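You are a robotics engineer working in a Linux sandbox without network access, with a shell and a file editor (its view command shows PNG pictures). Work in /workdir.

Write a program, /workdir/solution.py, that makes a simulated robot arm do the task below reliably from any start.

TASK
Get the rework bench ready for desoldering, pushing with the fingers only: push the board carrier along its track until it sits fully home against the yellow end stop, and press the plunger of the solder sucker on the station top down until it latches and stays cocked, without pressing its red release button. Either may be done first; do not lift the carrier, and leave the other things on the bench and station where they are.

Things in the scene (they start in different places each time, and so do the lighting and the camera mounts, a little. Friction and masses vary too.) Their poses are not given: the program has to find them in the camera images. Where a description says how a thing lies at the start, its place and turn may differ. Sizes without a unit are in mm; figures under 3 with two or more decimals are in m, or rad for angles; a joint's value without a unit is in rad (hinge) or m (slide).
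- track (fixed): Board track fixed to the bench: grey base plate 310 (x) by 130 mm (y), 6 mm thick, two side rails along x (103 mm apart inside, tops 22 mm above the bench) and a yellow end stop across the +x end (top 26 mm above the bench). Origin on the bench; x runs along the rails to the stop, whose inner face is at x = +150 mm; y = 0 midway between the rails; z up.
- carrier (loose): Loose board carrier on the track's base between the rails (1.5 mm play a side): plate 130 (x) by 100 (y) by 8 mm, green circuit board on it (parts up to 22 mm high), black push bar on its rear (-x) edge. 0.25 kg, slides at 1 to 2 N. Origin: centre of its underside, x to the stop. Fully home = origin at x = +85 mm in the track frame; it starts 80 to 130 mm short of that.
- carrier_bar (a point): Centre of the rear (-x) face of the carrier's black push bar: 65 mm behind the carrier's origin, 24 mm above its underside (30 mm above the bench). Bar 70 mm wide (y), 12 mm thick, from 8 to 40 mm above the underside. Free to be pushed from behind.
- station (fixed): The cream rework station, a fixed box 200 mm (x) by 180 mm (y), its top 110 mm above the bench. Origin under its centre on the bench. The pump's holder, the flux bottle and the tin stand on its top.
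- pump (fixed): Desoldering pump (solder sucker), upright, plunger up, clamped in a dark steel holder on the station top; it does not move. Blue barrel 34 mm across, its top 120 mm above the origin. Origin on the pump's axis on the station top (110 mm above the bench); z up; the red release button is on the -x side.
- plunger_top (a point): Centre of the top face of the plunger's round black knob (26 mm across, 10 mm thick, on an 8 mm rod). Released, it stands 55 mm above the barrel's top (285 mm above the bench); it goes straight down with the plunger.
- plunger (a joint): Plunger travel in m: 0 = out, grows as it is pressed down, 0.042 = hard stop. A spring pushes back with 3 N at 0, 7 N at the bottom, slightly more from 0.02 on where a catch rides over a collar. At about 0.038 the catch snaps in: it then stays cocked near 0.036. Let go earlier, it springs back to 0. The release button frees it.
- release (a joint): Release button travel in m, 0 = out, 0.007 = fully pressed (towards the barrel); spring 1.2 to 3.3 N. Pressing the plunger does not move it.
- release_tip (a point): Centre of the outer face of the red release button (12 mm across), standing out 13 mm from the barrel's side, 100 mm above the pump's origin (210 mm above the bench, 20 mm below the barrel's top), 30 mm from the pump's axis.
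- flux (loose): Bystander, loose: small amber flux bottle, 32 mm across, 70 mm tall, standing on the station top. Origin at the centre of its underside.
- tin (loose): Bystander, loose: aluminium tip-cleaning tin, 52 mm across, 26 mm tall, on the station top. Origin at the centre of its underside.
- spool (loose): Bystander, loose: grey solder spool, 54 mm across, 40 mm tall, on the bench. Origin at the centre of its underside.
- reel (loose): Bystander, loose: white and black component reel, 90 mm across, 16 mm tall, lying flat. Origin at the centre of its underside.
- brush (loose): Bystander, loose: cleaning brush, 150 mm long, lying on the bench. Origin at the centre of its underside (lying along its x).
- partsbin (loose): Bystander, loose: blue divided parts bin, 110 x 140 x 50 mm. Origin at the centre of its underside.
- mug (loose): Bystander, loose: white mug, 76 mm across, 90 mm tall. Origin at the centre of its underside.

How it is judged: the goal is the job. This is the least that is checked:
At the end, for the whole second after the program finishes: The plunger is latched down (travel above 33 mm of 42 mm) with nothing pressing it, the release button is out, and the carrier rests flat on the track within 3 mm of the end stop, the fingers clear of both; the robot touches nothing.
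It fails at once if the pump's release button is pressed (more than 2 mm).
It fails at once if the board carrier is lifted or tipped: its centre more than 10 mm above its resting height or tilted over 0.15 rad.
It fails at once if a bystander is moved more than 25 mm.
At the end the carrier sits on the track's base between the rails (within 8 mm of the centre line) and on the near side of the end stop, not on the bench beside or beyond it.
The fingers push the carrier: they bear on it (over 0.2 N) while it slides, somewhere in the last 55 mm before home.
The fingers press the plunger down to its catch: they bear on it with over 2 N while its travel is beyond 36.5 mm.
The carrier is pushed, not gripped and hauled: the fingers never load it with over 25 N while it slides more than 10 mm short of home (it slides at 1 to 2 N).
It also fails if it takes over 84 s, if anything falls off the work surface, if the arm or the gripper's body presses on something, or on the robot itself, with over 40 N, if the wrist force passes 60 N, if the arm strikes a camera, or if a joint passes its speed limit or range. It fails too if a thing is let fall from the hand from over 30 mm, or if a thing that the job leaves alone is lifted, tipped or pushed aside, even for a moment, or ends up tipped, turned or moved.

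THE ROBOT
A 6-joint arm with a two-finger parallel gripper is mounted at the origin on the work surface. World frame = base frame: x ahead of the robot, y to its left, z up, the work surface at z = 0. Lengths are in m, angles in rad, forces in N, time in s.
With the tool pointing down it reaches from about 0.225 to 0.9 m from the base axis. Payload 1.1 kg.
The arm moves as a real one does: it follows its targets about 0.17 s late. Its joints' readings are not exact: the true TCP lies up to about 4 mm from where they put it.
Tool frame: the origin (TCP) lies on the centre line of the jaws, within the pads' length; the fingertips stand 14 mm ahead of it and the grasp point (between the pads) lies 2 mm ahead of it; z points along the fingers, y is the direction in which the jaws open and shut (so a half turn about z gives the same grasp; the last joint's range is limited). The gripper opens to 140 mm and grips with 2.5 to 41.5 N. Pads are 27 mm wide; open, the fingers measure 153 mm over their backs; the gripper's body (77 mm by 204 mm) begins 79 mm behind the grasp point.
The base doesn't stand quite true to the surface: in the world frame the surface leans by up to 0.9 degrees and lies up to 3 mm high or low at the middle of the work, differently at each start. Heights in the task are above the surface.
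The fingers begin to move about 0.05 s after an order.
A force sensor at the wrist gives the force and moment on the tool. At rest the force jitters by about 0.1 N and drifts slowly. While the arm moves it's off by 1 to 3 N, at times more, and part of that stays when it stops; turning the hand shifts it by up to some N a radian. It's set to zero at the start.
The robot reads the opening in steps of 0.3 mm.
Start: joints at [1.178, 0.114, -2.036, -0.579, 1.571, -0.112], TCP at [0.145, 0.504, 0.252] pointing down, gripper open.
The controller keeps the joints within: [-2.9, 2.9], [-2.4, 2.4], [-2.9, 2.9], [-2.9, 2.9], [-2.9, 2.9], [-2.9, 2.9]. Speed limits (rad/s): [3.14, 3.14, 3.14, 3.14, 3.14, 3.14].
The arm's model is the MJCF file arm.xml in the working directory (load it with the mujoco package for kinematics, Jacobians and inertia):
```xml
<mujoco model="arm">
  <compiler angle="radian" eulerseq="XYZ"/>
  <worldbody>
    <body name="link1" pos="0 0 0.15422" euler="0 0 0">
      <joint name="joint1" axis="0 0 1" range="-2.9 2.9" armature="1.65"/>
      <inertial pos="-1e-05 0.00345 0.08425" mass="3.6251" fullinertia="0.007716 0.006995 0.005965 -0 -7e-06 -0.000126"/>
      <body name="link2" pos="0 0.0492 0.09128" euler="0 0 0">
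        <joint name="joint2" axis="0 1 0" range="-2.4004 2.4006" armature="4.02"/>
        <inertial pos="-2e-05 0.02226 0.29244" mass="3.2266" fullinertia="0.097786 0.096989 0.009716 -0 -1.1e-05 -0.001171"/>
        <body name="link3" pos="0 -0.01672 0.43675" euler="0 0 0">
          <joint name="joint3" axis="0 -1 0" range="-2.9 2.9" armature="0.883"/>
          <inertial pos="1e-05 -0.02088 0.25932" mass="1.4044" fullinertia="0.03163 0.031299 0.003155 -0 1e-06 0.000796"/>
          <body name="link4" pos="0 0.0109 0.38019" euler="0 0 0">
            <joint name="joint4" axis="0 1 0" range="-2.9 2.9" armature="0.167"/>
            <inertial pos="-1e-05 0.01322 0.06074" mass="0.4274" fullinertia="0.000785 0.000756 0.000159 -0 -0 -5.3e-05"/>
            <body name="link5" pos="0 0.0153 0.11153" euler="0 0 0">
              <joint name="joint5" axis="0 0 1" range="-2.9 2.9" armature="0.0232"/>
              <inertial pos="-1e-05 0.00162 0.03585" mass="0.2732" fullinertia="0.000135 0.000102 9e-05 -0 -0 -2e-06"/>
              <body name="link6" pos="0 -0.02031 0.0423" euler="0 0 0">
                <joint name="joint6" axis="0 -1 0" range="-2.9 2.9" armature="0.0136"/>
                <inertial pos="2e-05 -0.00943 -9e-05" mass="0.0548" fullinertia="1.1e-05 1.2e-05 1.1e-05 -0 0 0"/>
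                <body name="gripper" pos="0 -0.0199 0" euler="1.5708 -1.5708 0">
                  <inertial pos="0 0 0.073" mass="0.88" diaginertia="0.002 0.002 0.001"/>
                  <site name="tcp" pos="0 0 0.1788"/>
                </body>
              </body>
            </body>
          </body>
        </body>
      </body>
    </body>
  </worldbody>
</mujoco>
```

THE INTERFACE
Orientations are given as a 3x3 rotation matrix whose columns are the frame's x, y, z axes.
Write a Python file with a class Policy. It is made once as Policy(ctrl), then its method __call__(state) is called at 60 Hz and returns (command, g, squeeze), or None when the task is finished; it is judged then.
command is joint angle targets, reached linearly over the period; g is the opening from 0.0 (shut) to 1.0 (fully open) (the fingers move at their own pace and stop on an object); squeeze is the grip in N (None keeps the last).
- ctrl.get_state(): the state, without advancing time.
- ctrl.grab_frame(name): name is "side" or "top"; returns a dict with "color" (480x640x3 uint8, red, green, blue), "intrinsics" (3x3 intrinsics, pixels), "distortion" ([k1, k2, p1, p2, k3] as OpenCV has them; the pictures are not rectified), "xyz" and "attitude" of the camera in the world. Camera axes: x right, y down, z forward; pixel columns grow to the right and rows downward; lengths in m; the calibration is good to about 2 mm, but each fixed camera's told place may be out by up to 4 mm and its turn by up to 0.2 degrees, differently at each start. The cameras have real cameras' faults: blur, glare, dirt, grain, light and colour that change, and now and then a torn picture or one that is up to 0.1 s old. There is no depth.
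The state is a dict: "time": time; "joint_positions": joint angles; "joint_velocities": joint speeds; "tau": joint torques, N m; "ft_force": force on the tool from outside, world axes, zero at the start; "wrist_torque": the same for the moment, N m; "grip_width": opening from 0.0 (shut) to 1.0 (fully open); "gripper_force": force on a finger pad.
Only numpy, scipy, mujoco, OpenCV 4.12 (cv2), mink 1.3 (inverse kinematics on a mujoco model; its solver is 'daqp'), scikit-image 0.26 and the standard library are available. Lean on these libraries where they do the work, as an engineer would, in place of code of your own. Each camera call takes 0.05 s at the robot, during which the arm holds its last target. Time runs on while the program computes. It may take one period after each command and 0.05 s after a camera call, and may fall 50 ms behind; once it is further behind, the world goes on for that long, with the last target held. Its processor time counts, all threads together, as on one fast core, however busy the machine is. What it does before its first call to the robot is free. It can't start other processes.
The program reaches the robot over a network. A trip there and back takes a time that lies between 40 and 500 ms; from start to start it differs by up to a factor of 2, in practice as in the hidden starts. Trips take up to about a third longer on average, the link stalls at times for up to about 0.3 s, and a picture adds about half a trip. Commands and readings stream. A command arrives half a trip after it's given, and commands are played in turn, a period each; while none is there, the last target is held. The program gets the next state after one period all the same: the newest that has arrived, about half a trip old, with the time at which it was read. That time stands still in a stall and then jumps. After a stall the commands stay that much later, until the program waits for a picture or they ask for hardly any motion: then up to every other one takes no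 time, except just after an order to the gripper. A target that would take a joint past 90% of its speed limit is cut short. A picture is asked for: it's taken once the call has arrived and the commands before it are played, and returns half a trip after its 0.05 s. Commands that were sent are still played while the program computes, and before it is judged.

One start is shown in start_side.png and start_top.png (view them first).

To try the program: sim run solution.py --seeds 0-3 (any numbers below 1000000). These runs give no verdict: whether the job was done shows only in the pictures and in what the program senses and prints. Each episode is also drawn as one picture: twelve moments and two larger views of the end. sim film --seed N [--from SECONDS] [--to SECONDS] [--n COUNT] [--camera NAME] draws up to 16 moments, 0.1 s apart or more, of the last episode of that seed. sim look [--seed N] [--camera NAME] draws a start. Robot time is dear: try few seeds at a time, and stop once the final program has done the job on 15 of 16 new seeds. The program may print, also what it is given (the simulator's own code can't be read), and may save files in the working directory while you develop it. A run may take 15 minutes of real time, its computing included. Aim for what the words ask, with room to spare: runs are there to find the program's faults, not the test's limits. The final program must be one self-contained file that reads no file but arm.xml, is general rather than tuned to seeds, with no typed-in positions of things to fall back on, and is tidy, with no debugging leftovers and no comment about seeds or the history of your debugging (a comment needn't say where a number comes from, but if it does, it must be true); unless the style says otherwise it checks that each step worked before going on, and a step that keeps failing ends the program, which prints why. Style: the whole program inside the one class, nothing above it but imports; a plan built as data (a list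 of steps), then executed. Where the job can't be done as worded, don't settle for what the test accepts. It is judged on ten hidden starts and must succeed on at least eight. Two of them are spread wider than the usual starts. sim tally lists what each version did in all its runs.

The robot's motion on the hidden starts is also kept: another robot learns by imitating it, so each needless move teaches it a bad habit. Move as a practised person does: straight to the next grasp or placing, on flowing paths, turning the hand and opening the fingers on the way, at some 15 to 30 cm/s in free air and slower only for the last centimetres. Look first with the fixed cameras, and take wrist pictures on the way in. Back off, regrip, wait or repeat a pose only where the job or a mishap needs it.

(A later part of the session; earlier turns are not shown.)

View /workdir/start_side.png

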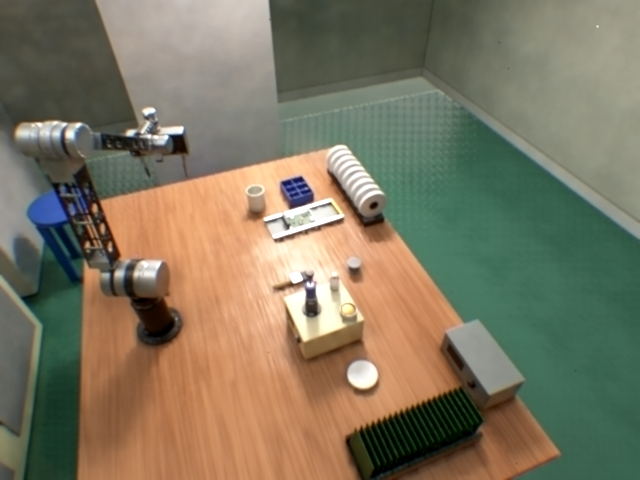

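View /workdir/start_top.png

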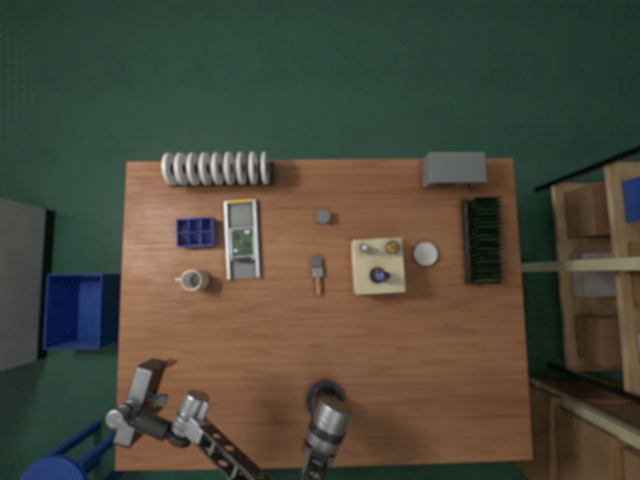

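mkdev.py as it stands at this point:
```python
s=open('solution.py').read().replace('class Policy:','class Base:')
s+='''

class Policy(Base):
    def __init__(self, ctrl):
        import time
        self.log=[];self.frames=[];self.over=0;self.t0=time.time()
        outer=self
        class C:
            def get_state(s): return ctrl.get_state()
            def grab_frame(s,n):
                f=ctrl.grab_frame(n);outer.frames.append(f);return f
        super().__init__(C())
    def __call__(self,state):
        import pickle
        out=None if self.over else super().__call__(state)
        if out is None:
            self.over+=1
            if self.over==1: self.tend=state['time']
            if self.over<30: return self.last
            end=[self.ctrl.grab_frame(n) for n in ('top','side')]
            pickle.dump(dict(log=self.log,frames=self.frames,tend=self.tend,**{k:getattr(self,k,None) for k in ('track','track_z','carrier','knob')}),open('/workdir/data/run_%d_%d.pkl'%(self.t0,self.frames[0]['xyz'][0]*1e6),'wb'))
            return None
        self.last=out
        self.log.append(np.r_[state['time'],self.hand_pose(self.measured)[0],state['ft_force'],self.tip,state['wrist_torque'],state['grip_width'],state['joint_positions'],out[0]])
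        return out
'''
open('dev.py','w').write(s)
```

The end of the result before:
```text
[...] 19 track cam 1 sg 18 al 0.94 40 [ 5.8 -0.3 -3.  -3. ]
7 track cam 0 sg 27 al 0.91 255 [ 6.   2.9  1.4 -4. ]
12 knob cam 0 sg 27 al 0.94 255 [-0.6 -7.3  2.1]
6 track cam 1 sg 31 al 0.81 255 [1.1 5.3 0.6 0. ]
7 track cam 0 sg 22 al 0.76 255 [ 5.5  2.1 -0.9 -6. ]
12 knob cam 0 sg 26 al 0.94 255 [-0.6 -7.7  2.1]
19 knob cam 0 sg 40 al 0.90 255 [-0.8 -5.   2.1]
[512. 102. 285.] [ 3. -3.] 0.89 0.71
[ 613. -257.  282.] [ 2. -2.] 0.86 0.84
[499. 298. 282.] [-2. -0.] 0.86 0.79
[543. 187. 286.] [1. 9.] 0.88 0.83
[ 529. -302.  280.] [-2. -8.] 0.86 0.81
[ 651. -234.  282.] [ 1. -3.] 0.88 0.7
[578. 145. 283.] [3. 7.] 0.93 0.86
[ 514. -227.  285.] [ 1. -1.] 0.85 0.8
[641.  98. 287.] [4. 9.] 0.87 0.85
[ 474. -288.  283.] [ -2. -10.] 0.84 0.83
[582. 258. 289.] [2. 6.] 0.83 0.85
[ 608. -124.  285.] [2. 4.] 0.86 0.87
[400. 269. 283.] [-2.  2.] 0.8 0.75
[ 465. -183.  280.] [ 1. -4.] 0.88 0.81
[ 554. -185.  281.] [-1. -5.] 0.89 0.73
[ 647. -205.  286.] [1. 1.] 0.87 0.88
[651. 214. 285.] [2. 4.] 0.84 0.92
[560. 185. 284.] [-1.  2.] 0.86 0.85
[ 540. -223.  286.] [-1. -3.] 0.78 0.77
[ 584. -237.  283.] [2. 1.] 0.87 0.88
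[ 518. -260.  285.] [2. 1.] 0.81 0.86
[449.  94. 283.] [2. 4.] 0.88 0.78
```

```bash
cd /workdir; python mkdev.py; cp dev.py fault.py; cat >> fault.py <<'E'
    def plunger_job(self,f):
        j=super().plunger_job(f)
        if not hasattr(self,'once'): self.once=1;j['stroke']=.033
        return j
E
sim run dev.py --seeds 100-103 | grep -v drawn; python an.py 4; cp v.png v2.png; sim run fault.py --seeds 104; python an.py 1
```

View /workdir/v2.png

```bash
cd /workdir; cat solution.py; awk 'length>120' solution.py
```

```text
seed 100: ran (17.27 s, 0.28 s of it while the program computed)
  peaks (forces smoothed over 0.04 s; joint_speed as a share of its limit): {'wrist_N': 24.49, 'joint_speed': 0.37}
  printed:
    Done: the carrier is home and the plunger is latched.
seed 101: ran (18.15 s, 0.18 s of it while the program computed)
  peaks (forces smoothed over 0.04 s; joint_speed as a share of its limit): {'wrist_N': 25.22, 'joint_speed': 0.26}
  printed:
    Done: the carrier is home and the plunger is latched.
seed 102: ran (16.28 s, 0.13 s of it while the program computed)
  peaks (forces smoothed over 0.04 s; joint_speed as a share of its limit): {'wrist_N': 26.41, 'joint_speed': 0.28}
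  printed:
    Done: the carrier is home and the plunger is latched.
seed 103: ran (15.37 s, 0.12 s of it while the program computed)
  peaks (forces smoothed over 0.04 s; joint_speed as a share of its limit): {'wrist_N': 27.17, 'joint_speed': 0.34}
  printed:
    Done: the carrier is home and the plunger is latched.
4 run
end 15.0 hold 33 maxgap 0.14 fit [81.3 70.6 85.3 87.9] dT [  4.1   5.8 -35.9] dU [-1.2  5.3] knob [ 603.5 -275.9  283.7]
    C touch  -1.0 stop  -0.2 rel   0.8 peak 26.4 dur 4.5 noise 0.27 step 0.72 slide 0.59
    P touch  -0.3 stop   0.2 rel   0.4 peak  8.3 dur 2.2 noise 0.53 step 3.20 up -1.1 down 6.6
end 13.4 hold 7 maxgap 0.12 fit [84.  66.4 87.2 83.8] dT [ 4.4  1.2 -8.2] dU [ 3.3 12. ] knob [628.1 161.6 282.2]
    P touch  -1.1 stop  -1.0 rel   0.1 peak  8.2 dur 1.8 noise 0.74 step 3.31 up -0.4 down 7.1
    C touch  -2.6 stop  -3.2 rel  -0.6 peak 26.9 dur 3.5 noise 0.01 step 1.02 slide 0.61
end 12.5 hold 6 maxgap 0.03 fit [84.5 79.8 94.6 83.8] dT [5.1 1.6 6.1] dU [7.6 1.5] knob [ 495.6 -102.4  284.1]
    C touch   0.9 stop  -1.3 rel  -2.1 peak 27.3 dur 3.4 noise 0.05 step 1.44 slide 1.03
    P touch   2.9 stop   4.2 rel   1.3 peak  8.5 dur 2.1 noise 0.65 step 3.48 up -0.4 down 6.6
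end 14.2 hold 5 maxgap 0.09 fit [84.3 84.2 83.2 78.6] dT [1.9 1.2 4.3] dU [ 2.4 -0.9] knob [498.3 295.1 285. ]
    P touch   1.5 stop   2.1 rel   0.7 peak  9.8 dur 1.9 noise 0.39 step 3.27 up -0.1 down 6.9
    C touch   1.4 stop   1.6 rel   0.2 peak 23.7 dur 4.2 noise 0.04 step 0.84 slide 0.45
seed 104: ran (27.81 s, 0.38 s of it while the program computed)
  peaks (forces smoothed over 0.04 s; joint_speed as a share of its limit): {'wrist_N': 27.23, 'joint_speed': 0.28}
  printed:
    Check of the plunger failed: it did not stay down when the fingers rose.
    Done: the carrier is home and the plunger is latched.
seed 104 drawn, picture: /workdir/pics/film_35_104.png
1 run
end 24.6 hold 35 maxgap 1.41 fit [85.6 86.1 92.7 75.1 86.5 85.6 92.6 70.1] dT [0.6 5.2 1.7] dU [ 5.5 11.6] knob [602.9  85.8 282. ]
    P touch  -1.2 stop  -0.0 rel   1.1 peak  8.7 dur 1.9 noise 0.82 step 2.93 up 5.0 down 6.5
    P touch  -1.8 stop  -0.9 rel   0.9 peak 11.7 dur 2.1 noise 0.58 step 3.59 up -1.0 down 6.3
    C touch   4.7 stop   4.6 rel  -0.2 peak 27.6 dur 4.9 noise 0.04 step 0.52 slide 0.54
```

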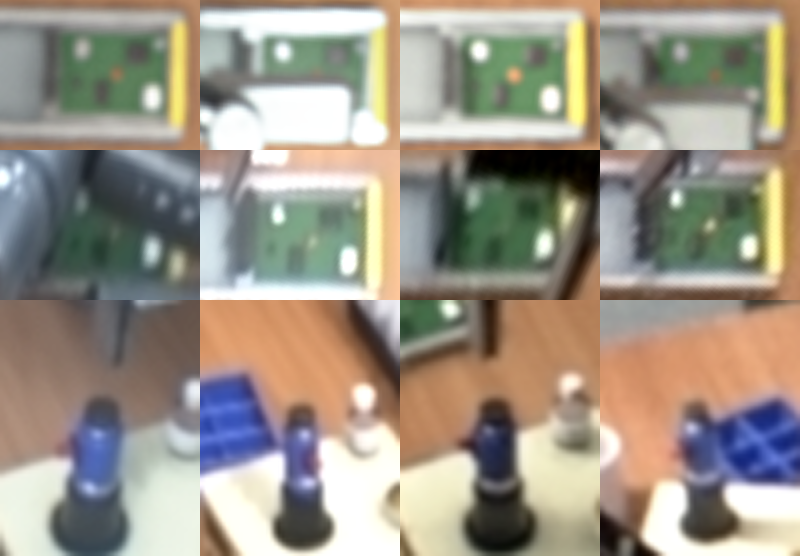

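```text
import cv2
import mink
import mujoco
import numpy as np
from scipy.interpolate import BPoly
from scipy.optimize import least_squares


class Policy:
    """Pushes the board carrier home and cocks the solder sucker with the fingertips."""

    # The scene (m), each thing in its own frame.
    STATION_TOP = 0.110
    KNOB_TOP = 0.285
    PRESS_DEPTH = 0.0415              # past the catch, just short of the hard stop
    BAR_REAR = -0.065
    CARRIER_HOME = 0.085
    RAIL_ENDS = (-0.150, 0.160)
    BOARD = (-0.045, 0.058, 0.039)    # x from, x to, half width
    # Seen from above, on the bench: (x from, x to, half width, typical colour), painted in turn.
    TRACK_PATTERN = [(-0.180, 0.190, 0.092, (190, 130, 90)), (-0.150, 0.160, 0.065, (170, 175, 175)),
                     (-0.065, 0.038, 0.040, (70, 120, 70)), (0.150, 0.160, 0.052, (230, 210, 70))]
    STATION_PATTERN = [(-0.125, 0.125, 0.115, (190, 130, 90)), (-0.100, 0.100, 0.090, (230, 230, 185))]
    # Holder's foot and sleeve, barrel, rod and knob: (radius, z from, z to, paint).
    PUMP_SHAPE = [(0.032, 0.110, 0.118, 1), (0.023, 0.118, 0.165, 2), (0.017, 0.165, 0.230, 3),
                  (0.004, 0.230, 0.275, 4), (0.013, 0.275, 0.285, 4)]

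    # The hand and its motion (m, s, N). Paths are those of the point midway between the shut fingertips.
    UP = np.array([0.0, 0.0, 1.0])
    PERIOD = 1 / 60
    TIP_AHEAD = 0.018                 # from the TCP to where the fingertips make contact, as measured by touch
    FINGER_BACK = 0.004               # from the jaws' centre line to where a finger's back does, likewise
    SENSOR_LEVER = 0.186              # from the wrist sensor to the fingertips
    SQUEEZE = 15.0
    PUSH_HEIGHT = 0.024
    TRAVEL_SPEED, CREEP_SPEED = 0.28, 0.007
    ACCELERATION, GENTLE_BRAKING = 0.6, 0.15
    SIGHT_DOUBT = 0.012               # how far a thing may lie from where the cameras put it
    TOUCH_DOUBT = 0.0015              # and from where it was felt
    MAX_LEAD = 0.0035                 # of orders over readings near a stop; bounds the force when the link is slow
    ATTEMPTS = 4

    def __init__(self, ctrl):
        cv2.setNumThreads(1)
        model = mujoco.MjModel.from_xml_path("arm.xml")
        self.commanded, self.measured = mink.Configuration(model), mink.Configuration(model)
        self.reach = mink.FrameTask("tcp", "site", position_cost=1.0, orientation_cost=0.3)
        self.limits = [mink.ConfigurationLimit(model)]
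        self.ctrl = ctrl
        self.commanded.update(ctrl.get_state()["joint_positions"])
        self.tip, self.yaw = self.hand_pose(self.commanded)
        self.lookout = self.tip
        self.speed = 0.0
        self.read_at, self.felt_at, self.felt = None, [], []
        self.script = self.run()

    def __call__(self, state):
        if state["time"] != self.read_at:
            self.read_at = state["time"]
            self.measured.update(state["joint_positions"])
            self.felt_at.append(self.hand_pose(self.measured)[0])
            # The moment is a quieter gauge of sideways force on the fingertips than the force reading is.
            moment = state["wrist_torque"] / self.SENSOR_LEVER
            self.felt.append((-moment[1], moment[0], state["ft_force"][2]))
        return next(self.script, None)

    # ------------------------------------------------------------------ the plan

    def run(self):
        """Looks, plans and executes. After a failed step it looks again and plans what is left."""
        todo = {"carrier": self.carrier_job, "plunger": self.plunger_job}
        for _ in range(self.ATTEMPTS):
            frames = [self.ctrl.grab_frame(name) for name in ("top", "side")]
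            jobs = {name: describe(frames) for name, describe in todo.items()}
            unseen = [name for name, job in jobs.items() if job is None]
            if unseen:
                fault = f"could not make out the {' or the '.join(unseen)} in the pictures"
                print(f"Look failed: {fault}.")
                continue
            for name, step, job in self.plan(jobs):
                fault = yield from step(job)
                if fault:
                    print(f"Check of the {name} failed: {fault}.")
                    break
                if step == job["check"]:
                    del todo[name]
            else:
                print("Done: the carrier is home and the plunger is latched.")
                return
            yield from self.follow([(self.swing(self.lookout, self.KNOB_TOP + 0.08), self.TRAVEL_SPEED)])
        print(f"Giving up after {self.ATTEMPTS} attempts: {fault}.")

    def plan(self, jobs):
        """The list of steps (job's name, step, job), the nearer job first."""
        order = sorted(jobs, key=lambda name: np.linalg.norm((jobs[name]["touch"] - self.tip)[:2]))
        heading = jobs["carrier"]["heading"] if "carrier" in jobs else self.yaw
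        steps = []
        for name in order:
            job = dict(jobs[name], heading=heading, last=name == order[-1])
            steps += [(name, step, job) for step in (self.approach, self.thrust, self.withdraw, job["check"])]
        return steps

    def carrier_job(self, frames):
        """Push the bar along the track with the back of the shut fingers. None if the track is not seen."""
        found = self.find_track(frames)
        if found is None:
            return None
        track, bench, carrier = found
        way = self.place((0, 0, track[2]), 1.0, 0.0, 0.0)
        touch = self.place(track, carrier + self.BAR_REAR - self.FINGER_BACK, 0.0, bench + self.PUSH_HEIGHT)
        corner = touch - 0.030 * way
        return dict(touch=touch, way=way, heading=track[2], stroke=self.CARRIER_HOME - carrier,
                    speed=0.08, preload=None, stop_force=5.0, check=self.check_home,
                    above=corner + 0.03 * self.UP, arch=0.0, lead_in=[corner, touch - self.SIGHT_DOUBT * way],
                    lead_out=[([-0.006 * way], 0.08), ([-0.025 * way, -0.025 * way + 0.06 * self.UP], 0.15)])

    def plunger_job(self, frames):
        """Press the knob straight down with the shut fingertips. None if the pump is not seen."""
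        knob = self.find_knob(frames)
        if knob is None:
            return None
        return dict(touch=knob, way=-self.UP, stroke=self.PRESS_DEPTH,
                    speed=0.04, preload=3.0, stop_force=12.0, check=self.check_latched,
                    above=knob + 0.02 * self.UP, arch=0.05, lead_in=[knob + self.SIGHT_DOUBT * self.UP],
                    lead_out=[([(self.PRESS_DEPTH + 0.02) * self.UP], 0.07)])

    # ------------------------------------------------------------------ the steps (each returns a fault or None)

    def approach(self, job):
        """Swings over to the job, turning and shutting the hand on the way, and lines up with the thrust."""
        height = max(self.tip[2] + 0.4 * self.speed, job["above"][2] + job["arch"])
        yield from self.follow([(self.swing(job["above"], height), self.TRAVEL_SPEED), (job["lead_in"], 0.08)],
                               job["speed"], job["heading"])

    def thrust(self, job):
        """Drives straight on, creeping through the stretch in which the stroke must end, until a stop is felt.

        A preloaded spring gives a sharp first touch, which narrows that stretch enough to end short of the stop.
        """
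        job["since"], job["free"] = len(self.felt), np.median(self.felt[-12:], axis=0)
        near, far = job["stroke"] - self.SIGHT_DOUBT, job["stroke"] + 1.5 * self.SIGHT_DOUBT
        done, awaited = (self.tip - job["touch"]) @ job["way"], job["preload"]
        while done < far:
            travel, load = self.record(job, earlier=10)
            if load[-3:].min() > job["stop_force"]:
                break
            in_range = travel[-1] > -2 * self.SIGHT_DOUBT and travel[-2] < self.SIGHT_DOUBT
            if awaited and in_range and load[-1] - np.median(load[-10:-2]) > 0.6 * awaited:
                awaited = None
                near, far = travel[-2:] + job["stroke"] + (-self.TOUCH_DOUBT, self.TOUCH_DOUBT)
            allowed = np.sqrt(self.CREEP_SPEED ** 2 + 2 * self.GENTLE_BRAKING * max(near - done, 0.0))
            self.speed = min(self.speed + self.GENTLE_BRAKING * self.PERIOD, job["speed"], allowed)
            done = np.clip(max(travel[-1], near) + self.MAX_LEAD, done, done + self.speed * self.PERIOD)
            yield self.command(job["touch"] + done * job["way"], self.yaw)
        self.speed = 0.0

    def withdraw(self, job):
        """Backs off the way it came and rises clear, flowing on if another job follows."""
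        legs = [([self.tip + offset for offset in offsets], speed) for offsets, speed in job["lead_out"]]
        yield from self.follow(legs, 0.0 if job["last"] else legs[-1][1])

    def check_home(self, job):
        """The carrier is home if it met a stop where the end stop should be."""
        travel, load = yield from self.record_until_back(job, 0.003)
        if load[travel > travel.max() - 0.002].max() < job["stop_force"]:
            return "the end stop was not felt"
        short = job["stroke"] - travel.max()
        if short > self.SIGHT_DOUBT:
            return f"the push was blocked {short * 1000:.0f} mm short of home"
        return None

    def check_latched(self, job):
        """The plunger is latched if the spring that was felt at the bottom is gone on the way up."""
        travel, load = yield from self.record_until_back(job, 0.015)
        deepest = travel.argmax()
        height = travel[deepest] - travel
        if np.median(load[height < 0.004]) < job["preload"]:
            return "the spring was not felt, so the fingers missed the knob"
        rising = load[deepest:][height[deepest:] > 0.009][:8]
        if rising.size == 0 or np.median(rising) > job["preload"]:
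            return "it did not stay down when the fingers rose"
        return None

    def record(self, job, earlier=0):
        """Travel along the thrust from the expected touch, and load against it, in each reading since it began."""
        first = job["since"] - earlier
        return ((np.array(self.felt_at[first:]) - job["touch"]) @ job["way"],
                (job["free"] - np.array(self.felt[first:])) @ job["way"])

    def record_until_back(self, job, distance):
        """The record, once the readings show the hand that far back from its deepest point."""
        for _ in range(120):
            travel, load = self.record(job)
            if travel.max() - travel[-1] > distance:
                break
            self.speed = 0.0
            yield self.command(self.tip, self.yaw)
        return travel, load

    # ------------------------------------------------------------------ moving

    def hand_pose(self, configuration):
        """Where the fingertips are, and the heading of the jaws' line of motion."""
        pose = configuration.get_transform_frame_to_world("tcp", "site").as_matrix()
        return pose[:3, 3] + self.TIP_AHEAD * pose[:3, 2], np.arctan2(pose[1, 1], pose[0, 1])

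    def command(self, tip, yaw):
        """The order that puts the shut fingertips at tip, pointing down."""
        self.tip, self.yaw = tip, yaw
        c, s = np.cos(yaw), np.sin(yaw)
        attitude = mink.SO3.from_matrix(np.array([[-s, c, 0], [c, s, 0], [0, 0, -1]]))
        self.reach.set_target(mink.SE3.from_rotation_and_translation(attitude, tip + (0, 0, self.TIP_AHEAD)))
        rate = mink.solve_ik(self.commanded, [self.reach], self.PERIOD, "daqp", damping=1e-5, limits=self.limits)
        self.commanded.integrate_inplace(rate, self.PERIOD)
        return self.commanded.q, 0.0, self.SQUEEZE

    def swing(self, end, height):
        """Control points of a curve that makes for the given height early and comes down on end from above."""
        return [(*self.tip[:2], height), (*end[:2], height), end]

    def follow(self, legs, end_speed=0.0, heading=None):
        """Runs through legs, each (Bezier control points, top speed), turning the jaws onto the heading's line."""
        points, speeds = [self.tip], [legs[0][1]]
        for controls, speed in legs:
            points.extend(BPoly(np.array([points[-1], *controls])[:, None], [0, 1])(np.linspace(0, 1, 81)[1:]))
            speeds.extend([speed] * 80)
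        points, speeds = np.array(points), np.array(speeds)
        gaps = np.linalg.norm(np.diff(points, axis=0), axis=1) + 1e-9
        run = np.r_[0, np.cumsum(gaps)]
        bend = np.linalg.norm(np.diff(np.diff(points, axis=0) / gaps[:, None], axis=0), axis=1) / gaps[1:]
        speeds[1:-1] = np.minimum(speeds[1:-1], np.sqrt(1.5 * self.ACCELERATION / np.clip(bend, 1e-6, 300)))
        speeds[-1] = end_speed
        room = 2 * self.ACCELERATION * run
        squares = np.minimum.accumulate((speeds ** 2 + room)[::-1])[::-1] - room
        first_yaw, done = self.yaw, 0.0
        turn = 0.0 if heading is None else (heading - first_yaw + np.pi / 2) % np.pi - np.pi / 2
        while done < run[-1]:
            allowed = np.sqrt(max(np.interp(done, run, squares), self.CREEP_SPEED ** 2))
            self.speed = min(self.speed + self.ACCELERATION * self.PERIOD, allowed)
            done += self.speed * self.PERIOD
            share = min(done / (0.7 * run[-1]), 1.0)
            yield self.command(np.array([np.interp(done, run, axis) for axis in points.T]),
                               first_yaw + turn * share ** 2 * (3 - 2 * share))

    # ------------------------------------------------------------------ seeing

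    def find_track(self, frames):
        """The track's (x, y, yaw), the bench's height under it and the carrier's x on it, or None."""
        rough, score = self.search(frames, self.TRACK_PATTERN, 0.02, np.radians(np.arange(-90, 91, 6)), (0.6, 0.4, 0))
        if score < 0.5:
            return None
        carrier = self.search_carrier([(frame, rough) for frame in frames])
        views = self.trusted(frames, [self.refine(frame, lambda pose: self.track_solids(frame, pose, carrier),
                                                  rough, np.array([0.002, 0.002, 0.015])) for frame in frames])
        if not views:
            return None
        x, y, bench = self.triangulate(views, 0.02)
        return np.array([x, y, np.mean([pose[2] for _, pose in views])]), bench, self.search_carrier(views)

    def find_knob(self, frames):
        """The centre of the released knob's top, or None."""
        station, score = self.search(frames, self.STATION_PATTERN, self.STATION_TOP,
                                     np.radians(np.arange(-90, 90, 10)), (0.6, 0, 0.4))
        if score < 0.35:
            return None
        rough = self.search_pump(frames, station)
        top = (self.place(station, *np.meshgrid((-0.1, 0.1), (-0.09, 0.09)), self.STATION_TOP).reshape(-1, 3), 9)
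        views = self.trusted(frames, [self.refine(frame, self.pump_solids, rough, np.array([0.002, 0.002]), [top])
                                      for frame in frames])
        return self.triangulate(views, 0.17) + self.KNOB_TOP * self.UP if views else None

    @staticmethod
    def trusted(frames, fits):
        """(frame, pose) for each fit that explains its picture; none if two such contradict each other."""
        views = [(frame, pose) for frame, (pose, explained) in zip(frames, fits) if explained > 0.5]
        if len(views) == 2:
            # An error in the bench's height parts the two fits along the cameras' baseline, but not across it.
            baseline, apart = (frames[1]["xyz"] - frames[0]["xyz"])[:2], (views[1][1] - views[0][1])[:2]
            across = np.linalg.det([baseline, apart]) / np.linalg.norm(baseline)
            if abs(across) > 0.02 or np.linalg.norm(apart) > 0.035:
                return []
        return views

    @staticmethod
    def triangulate(views, height):
        """Place of a thing's origin from the cameras' sight lines through it at the given height.

        The bench is known to lie near z = 0 about as well as each sight line is known.
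        """
        normal, target = np.diag([0.0, 0.0, 1.0]), np.array([0.0, 0.0, height])
        for frame, pose in views:
            point = np.array([*pose[:2], height])
            ray = (point - frame["xyz"]) / np.linalg.norm(point - frame["xyz"])
            across = np.eye(3) - np.outer(ray, ray)
            normal, target = normal + across, target + across @ point
        return np.linalg.solve(normal, target) - (0, 0, height)

    @staticmethod
    def project(frame, points):
        """Pixels of world points."""
        seen = (np.asarray(points, float) - frame["xyz"]) @ frame["attitude"]
        flat = seen[..., :2] / seen[..., 2:]
        r2 = np.minimum((flat ** 2).sum(-1, keepdims=True), 2.0)
        k1, k2, _, _, k3 = frame["distortion"]
        lens = frame["intrinsics"]
        return flat * (1 + r2 * (k1 + r2 * (k2 + r2 * k3))) * lens.diagonal()[:2] + lens[:2, 2]

    @staticmethod
    def place(pose, x, y, z):
        """World points of points given in the frame of a thing at pose (x, y, yaw)."""
        c, s = np.cos(pose[2]), np.sin(pose[2])
        return np.stack(np.broadcast_arrays(pose[0] + c * x - s * y, pose[1] + s * x + c * y, z), -1)

    @staticmethod
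    def tones(colour):
        """Green over red, green over blue and brightness, as logarithms."""
        log = np.log(colour.astype(np.float32) + 20)
        return cv2.transform(log, np.array([[-1, 1, 0], [0, 1, -1], [1 / 3, 1 / 3, 1 / 3]]))

    def sample(self, frame, points):
        """The picture's tones at a grid of world points."""
        pixels = self.project(frame, points).astype(np.float32)
        smooth = cv2.GaussianBlur(frame["color"], (0, 0), 1.0)
        return self.tones(cv2.remap(smooth, pixels, None, cv2.INTER_LINEAR, borderMode=cv2.BORDER_REPLICATE))

    def search(self, frames, plan, height, yaws, weights):
        """Rough pose and correlation of a flat pattern, sought over all that the arm can reach."""
        cell, half = 0.008, 90
        middle = np.array([0.55, 0.0])
        axis = np.arange(-half, half + 1) * cell
        grid = self.place((*middle, 0), *np.meshgrid(axis, axis), height)
        views = [self.sample(frame, grid) for frame in frames]
        x, y = np.meshgrid(np.arange(plan[0][0], plan[0][1], cell / 4), np.arange(-plan[0][2], plan[0][2], cell / 4))
        pattern = np.full(x.shape + (3,), plan[0][3], np.float32)
        for x0, x1, width, colour in plan[1:]:
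            pattern[(x > x0) & (x < x1) & (abs(y) < width)] = colour
        pattern = self.tones(cv2.resize(pattern, None, fx=0.25, fy=0.25, interpolation=cv2.INTER_AREA))
        pairs = [(view[..., k].copy(), pattern[..., k].copy(), weight / len(views))
                 for view in views for k, weight in enumerate(weights) if weight]
        best = (None, -1.0)
        for yaw in yaws:
            turn = cv2.getRotationMatrix2D((half, half), np.degrees(yaw), 1)
            scores = sum(weight * cv2.matchTemplate(
                cv2.warpAffine(view, turn, view.shape, borderMode=cv2.BORDER_REPLICATE), wanted, cv2.TM_CCOEFF_NORMED)
                for view, wanted, weight in pairs)
            _, score, _, (column, row) = cv2.minMaxLoc(scores)
            if score > best[1]:
                origin = self.place((*middle, yaw), axis[column] - cell / 2 - plan[0][0],
                                    axis[row] - cell / 2 + plan[0][2], 0)
                best = (np.array([*origin[:2], yaw]), score)
        return best

    def search_pump(self, frames, station):
        """Rough place of the pump: a dark foot under a blue barrel on the station top, in both pictures."""
        x, y = np.meshgrid(np.arange(-0.08, 0.08, 0.003), np.arange(-0.08, 0.08, 0.003))
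        score = 0
        for frame in frames:
            top, foot, barrel = (self.sample(frame, self.place(station, x, y, z))
                                 for z in (self.STATION_TOP, 0.135, 0.200))
            cream = np.median(top, axis=(0, 1))
            dark = cv2.GaussianBlur(cream[2] - foot[..., 2], (0, 0), 4)
            blue = cv2.GaussianBlur((barrel - cream) @ np.float32([1, -2, 0]), (0, 0), 3)
            score = score + dark / (abs(dark).max() + 0.4) + 0.7 * blue / (abs(blue).max() + 0.4)
        best = np.unravel_index(score.argmax(), score.shape)
        return self.place(station, x[best], y[best], 0)[:2]

    def search_carrier(self, views):
        """The carrier's x on the track, from the two ends of its green board."""
        x, y = np.meshgrid(np.arange(-0.140, 0.155, 0.001), np.arange(-0.010, 0.035, 0.003))
        green = sum(np.median(self.sample(frame, self.place(track, x, y, 0.017)) @ np.float32([1, 1, 0]), axis=0)
                    for frame, track in views)
        length = round((self.BOARD[1] - self.BOARD[0]) * 1000)
        board = np.r_[-np.ones(10), np.ones(10), np.full(length - 20, 0.1), np.ones(10), -np.ones(10)]
        return x[0, np.correlate(green, board - board.mean()).argmax() + 10] - self.BOARD[0]

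    def track_solids(self, frame, guess, at):
        """The track at (x, y, yaw) with the carrier at x = at, as (corners, paint), from far to near."""
        def box(x0, x1, y0, y1, z0, z1, paint):
            return self.place(guess, *np.meshgrid((x0, x1), (y0, y1), (z0, z1))).reshape(-1, 3), paint

        def rail(side):
            span = (*self.RAIL_ENDS, side * 0.0515, side * 0.065)
            return [box(*span, 0.0, 0.022, 2), box(*span, 0.022, 0.022, 3)]

        across = self.place((0, 0, guess[2]), 0, 1, 0)[:2]
        near = 1 if (frame["xyz"][:2] - guess[:2]) @ across > 0 else -1
        return [box(*self.RAIL_ENDS, -0.065, 0.065, 0.0, 0.006, 1), *rail(-near),
                box(0.150, self.RAIL_ENDS[1], -0.0515, 0.0515, 0.006, 0.026, 4),
                box(at - 0.065, at + 0.065, -0.05, 0.05, 0.006, 0.014, 5),
                box(at + self.BOARD[0], at + self.BOARD[1], -self.BOARD[2], self.BOARD[2], 0.016, 0.018, 6),
                box(at - 0.065, at - 0.053, -0.035, 0.035, 0.014, 0.046, 7), *rail(near)]

    def pump_solids(self, guess):
        """The pump at (x, y) as (rim points, paint), from foot to knob."""
        angle = np.linspace(0, 2 * np.pi, 16, endpoint=False)[:, None]
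        return [(self.place((*guess, 0), r * np.cos(angle), r * np.sin(angle), np.array([z0, z1])).reshape(-1, 3), paint)
                for r, z0, z1, paint in self.PUMP_SHAPE]

    def refine(self, frame, solids_at, guess, steps, backdrop=()):
        """Moves a painted model until it explains the picture; the paints' colours are fitted along with it.

        Returns the fitted parameters and the share of the picture's variance that the model explains.
        """
        fine, margin = 4, 5
        outline = self.project(frame, np.vstack([corners for corners, _ in solids_at(guess)]))
        low = np.maximum(outline.min(0).astype(int) - margin, 0)
        high = np.minimum(outline.max(0).astype(int) + margin + 2, frame["color"].shape[1::-1])
        size = high - low
        if size.min() < 2 * margin:
            return guess, 0.0

        def shares(solids):
            canvas = np.zeros(size[::-1] * fine, np.uint8)
            for corners, paint in solids:
                pixels = (self.project(frame, corners) - low + 0.5) * fine - 0.5
                cv2.fillConvexPoly(canvas, cv2.convexHull(np.int32(np.round(pixels * 16))), paint, shift=4)
            layers = [cv2.resize(cv2.compare(canvas, paint, cv2.CMP_EQ), tuple(size), interpolation=cv2.INTER_AREA)
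                      for paint in sorted({paint for _, paint in solids})]
            return cv2.GaussianBlur(np.dstack(layers) / np.float32(255), (0, 0), 1.0)

        near = cv2.dilate(np.uint8(shares(solids_at(guess)).sum(-1) > 0.5), np.ones((3, 3)), iterations=margin - 1) > 0
        seen = frame["color"][low[1]:high[1], low[0]:high[0]][near].astype(float)
        seen = (seen - seen.mean(0)) @ np.array([[1, -2, 0], [1, 2, 2], [1, 0, -2]])
        seen /= seen.std() + 1e-6
        shading = np.column_stack([np.ones(len(seen)), np.argwhere(near) / size[::-1]])

        def misfit(move):
            basis = np.hstack([shading, shares([*backdrop, *solids_at(guess + move * steps)])[near]])
            colours = np.linalg.solve(basis.T @ basis + 1e-3 * np.eye(basis.shape[1]), basis.T @ seen)
            return (basis @ colours - seen).ravel()

        def slopes(move):
            return np.column_stack([misfit(move + d) - misfit(move - d) for d in np.eye(len(move)) / 2])

        fit = least_squares(misfit, np.zeros(len(guess)), slopes, loss="soft_l1", f_scale=0.5, ftol=1e-3,
                            x_scale=4.0, max_nfev=12)
        return guess + fit.x * steps, 1 - np.mean(fit.fun ** 2)
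        return [(self.place((*guess, 0), r * np.cos(angle), r * np.sin(angle), np.array([z0, z1])).reshape(-1, 3), paint)
```

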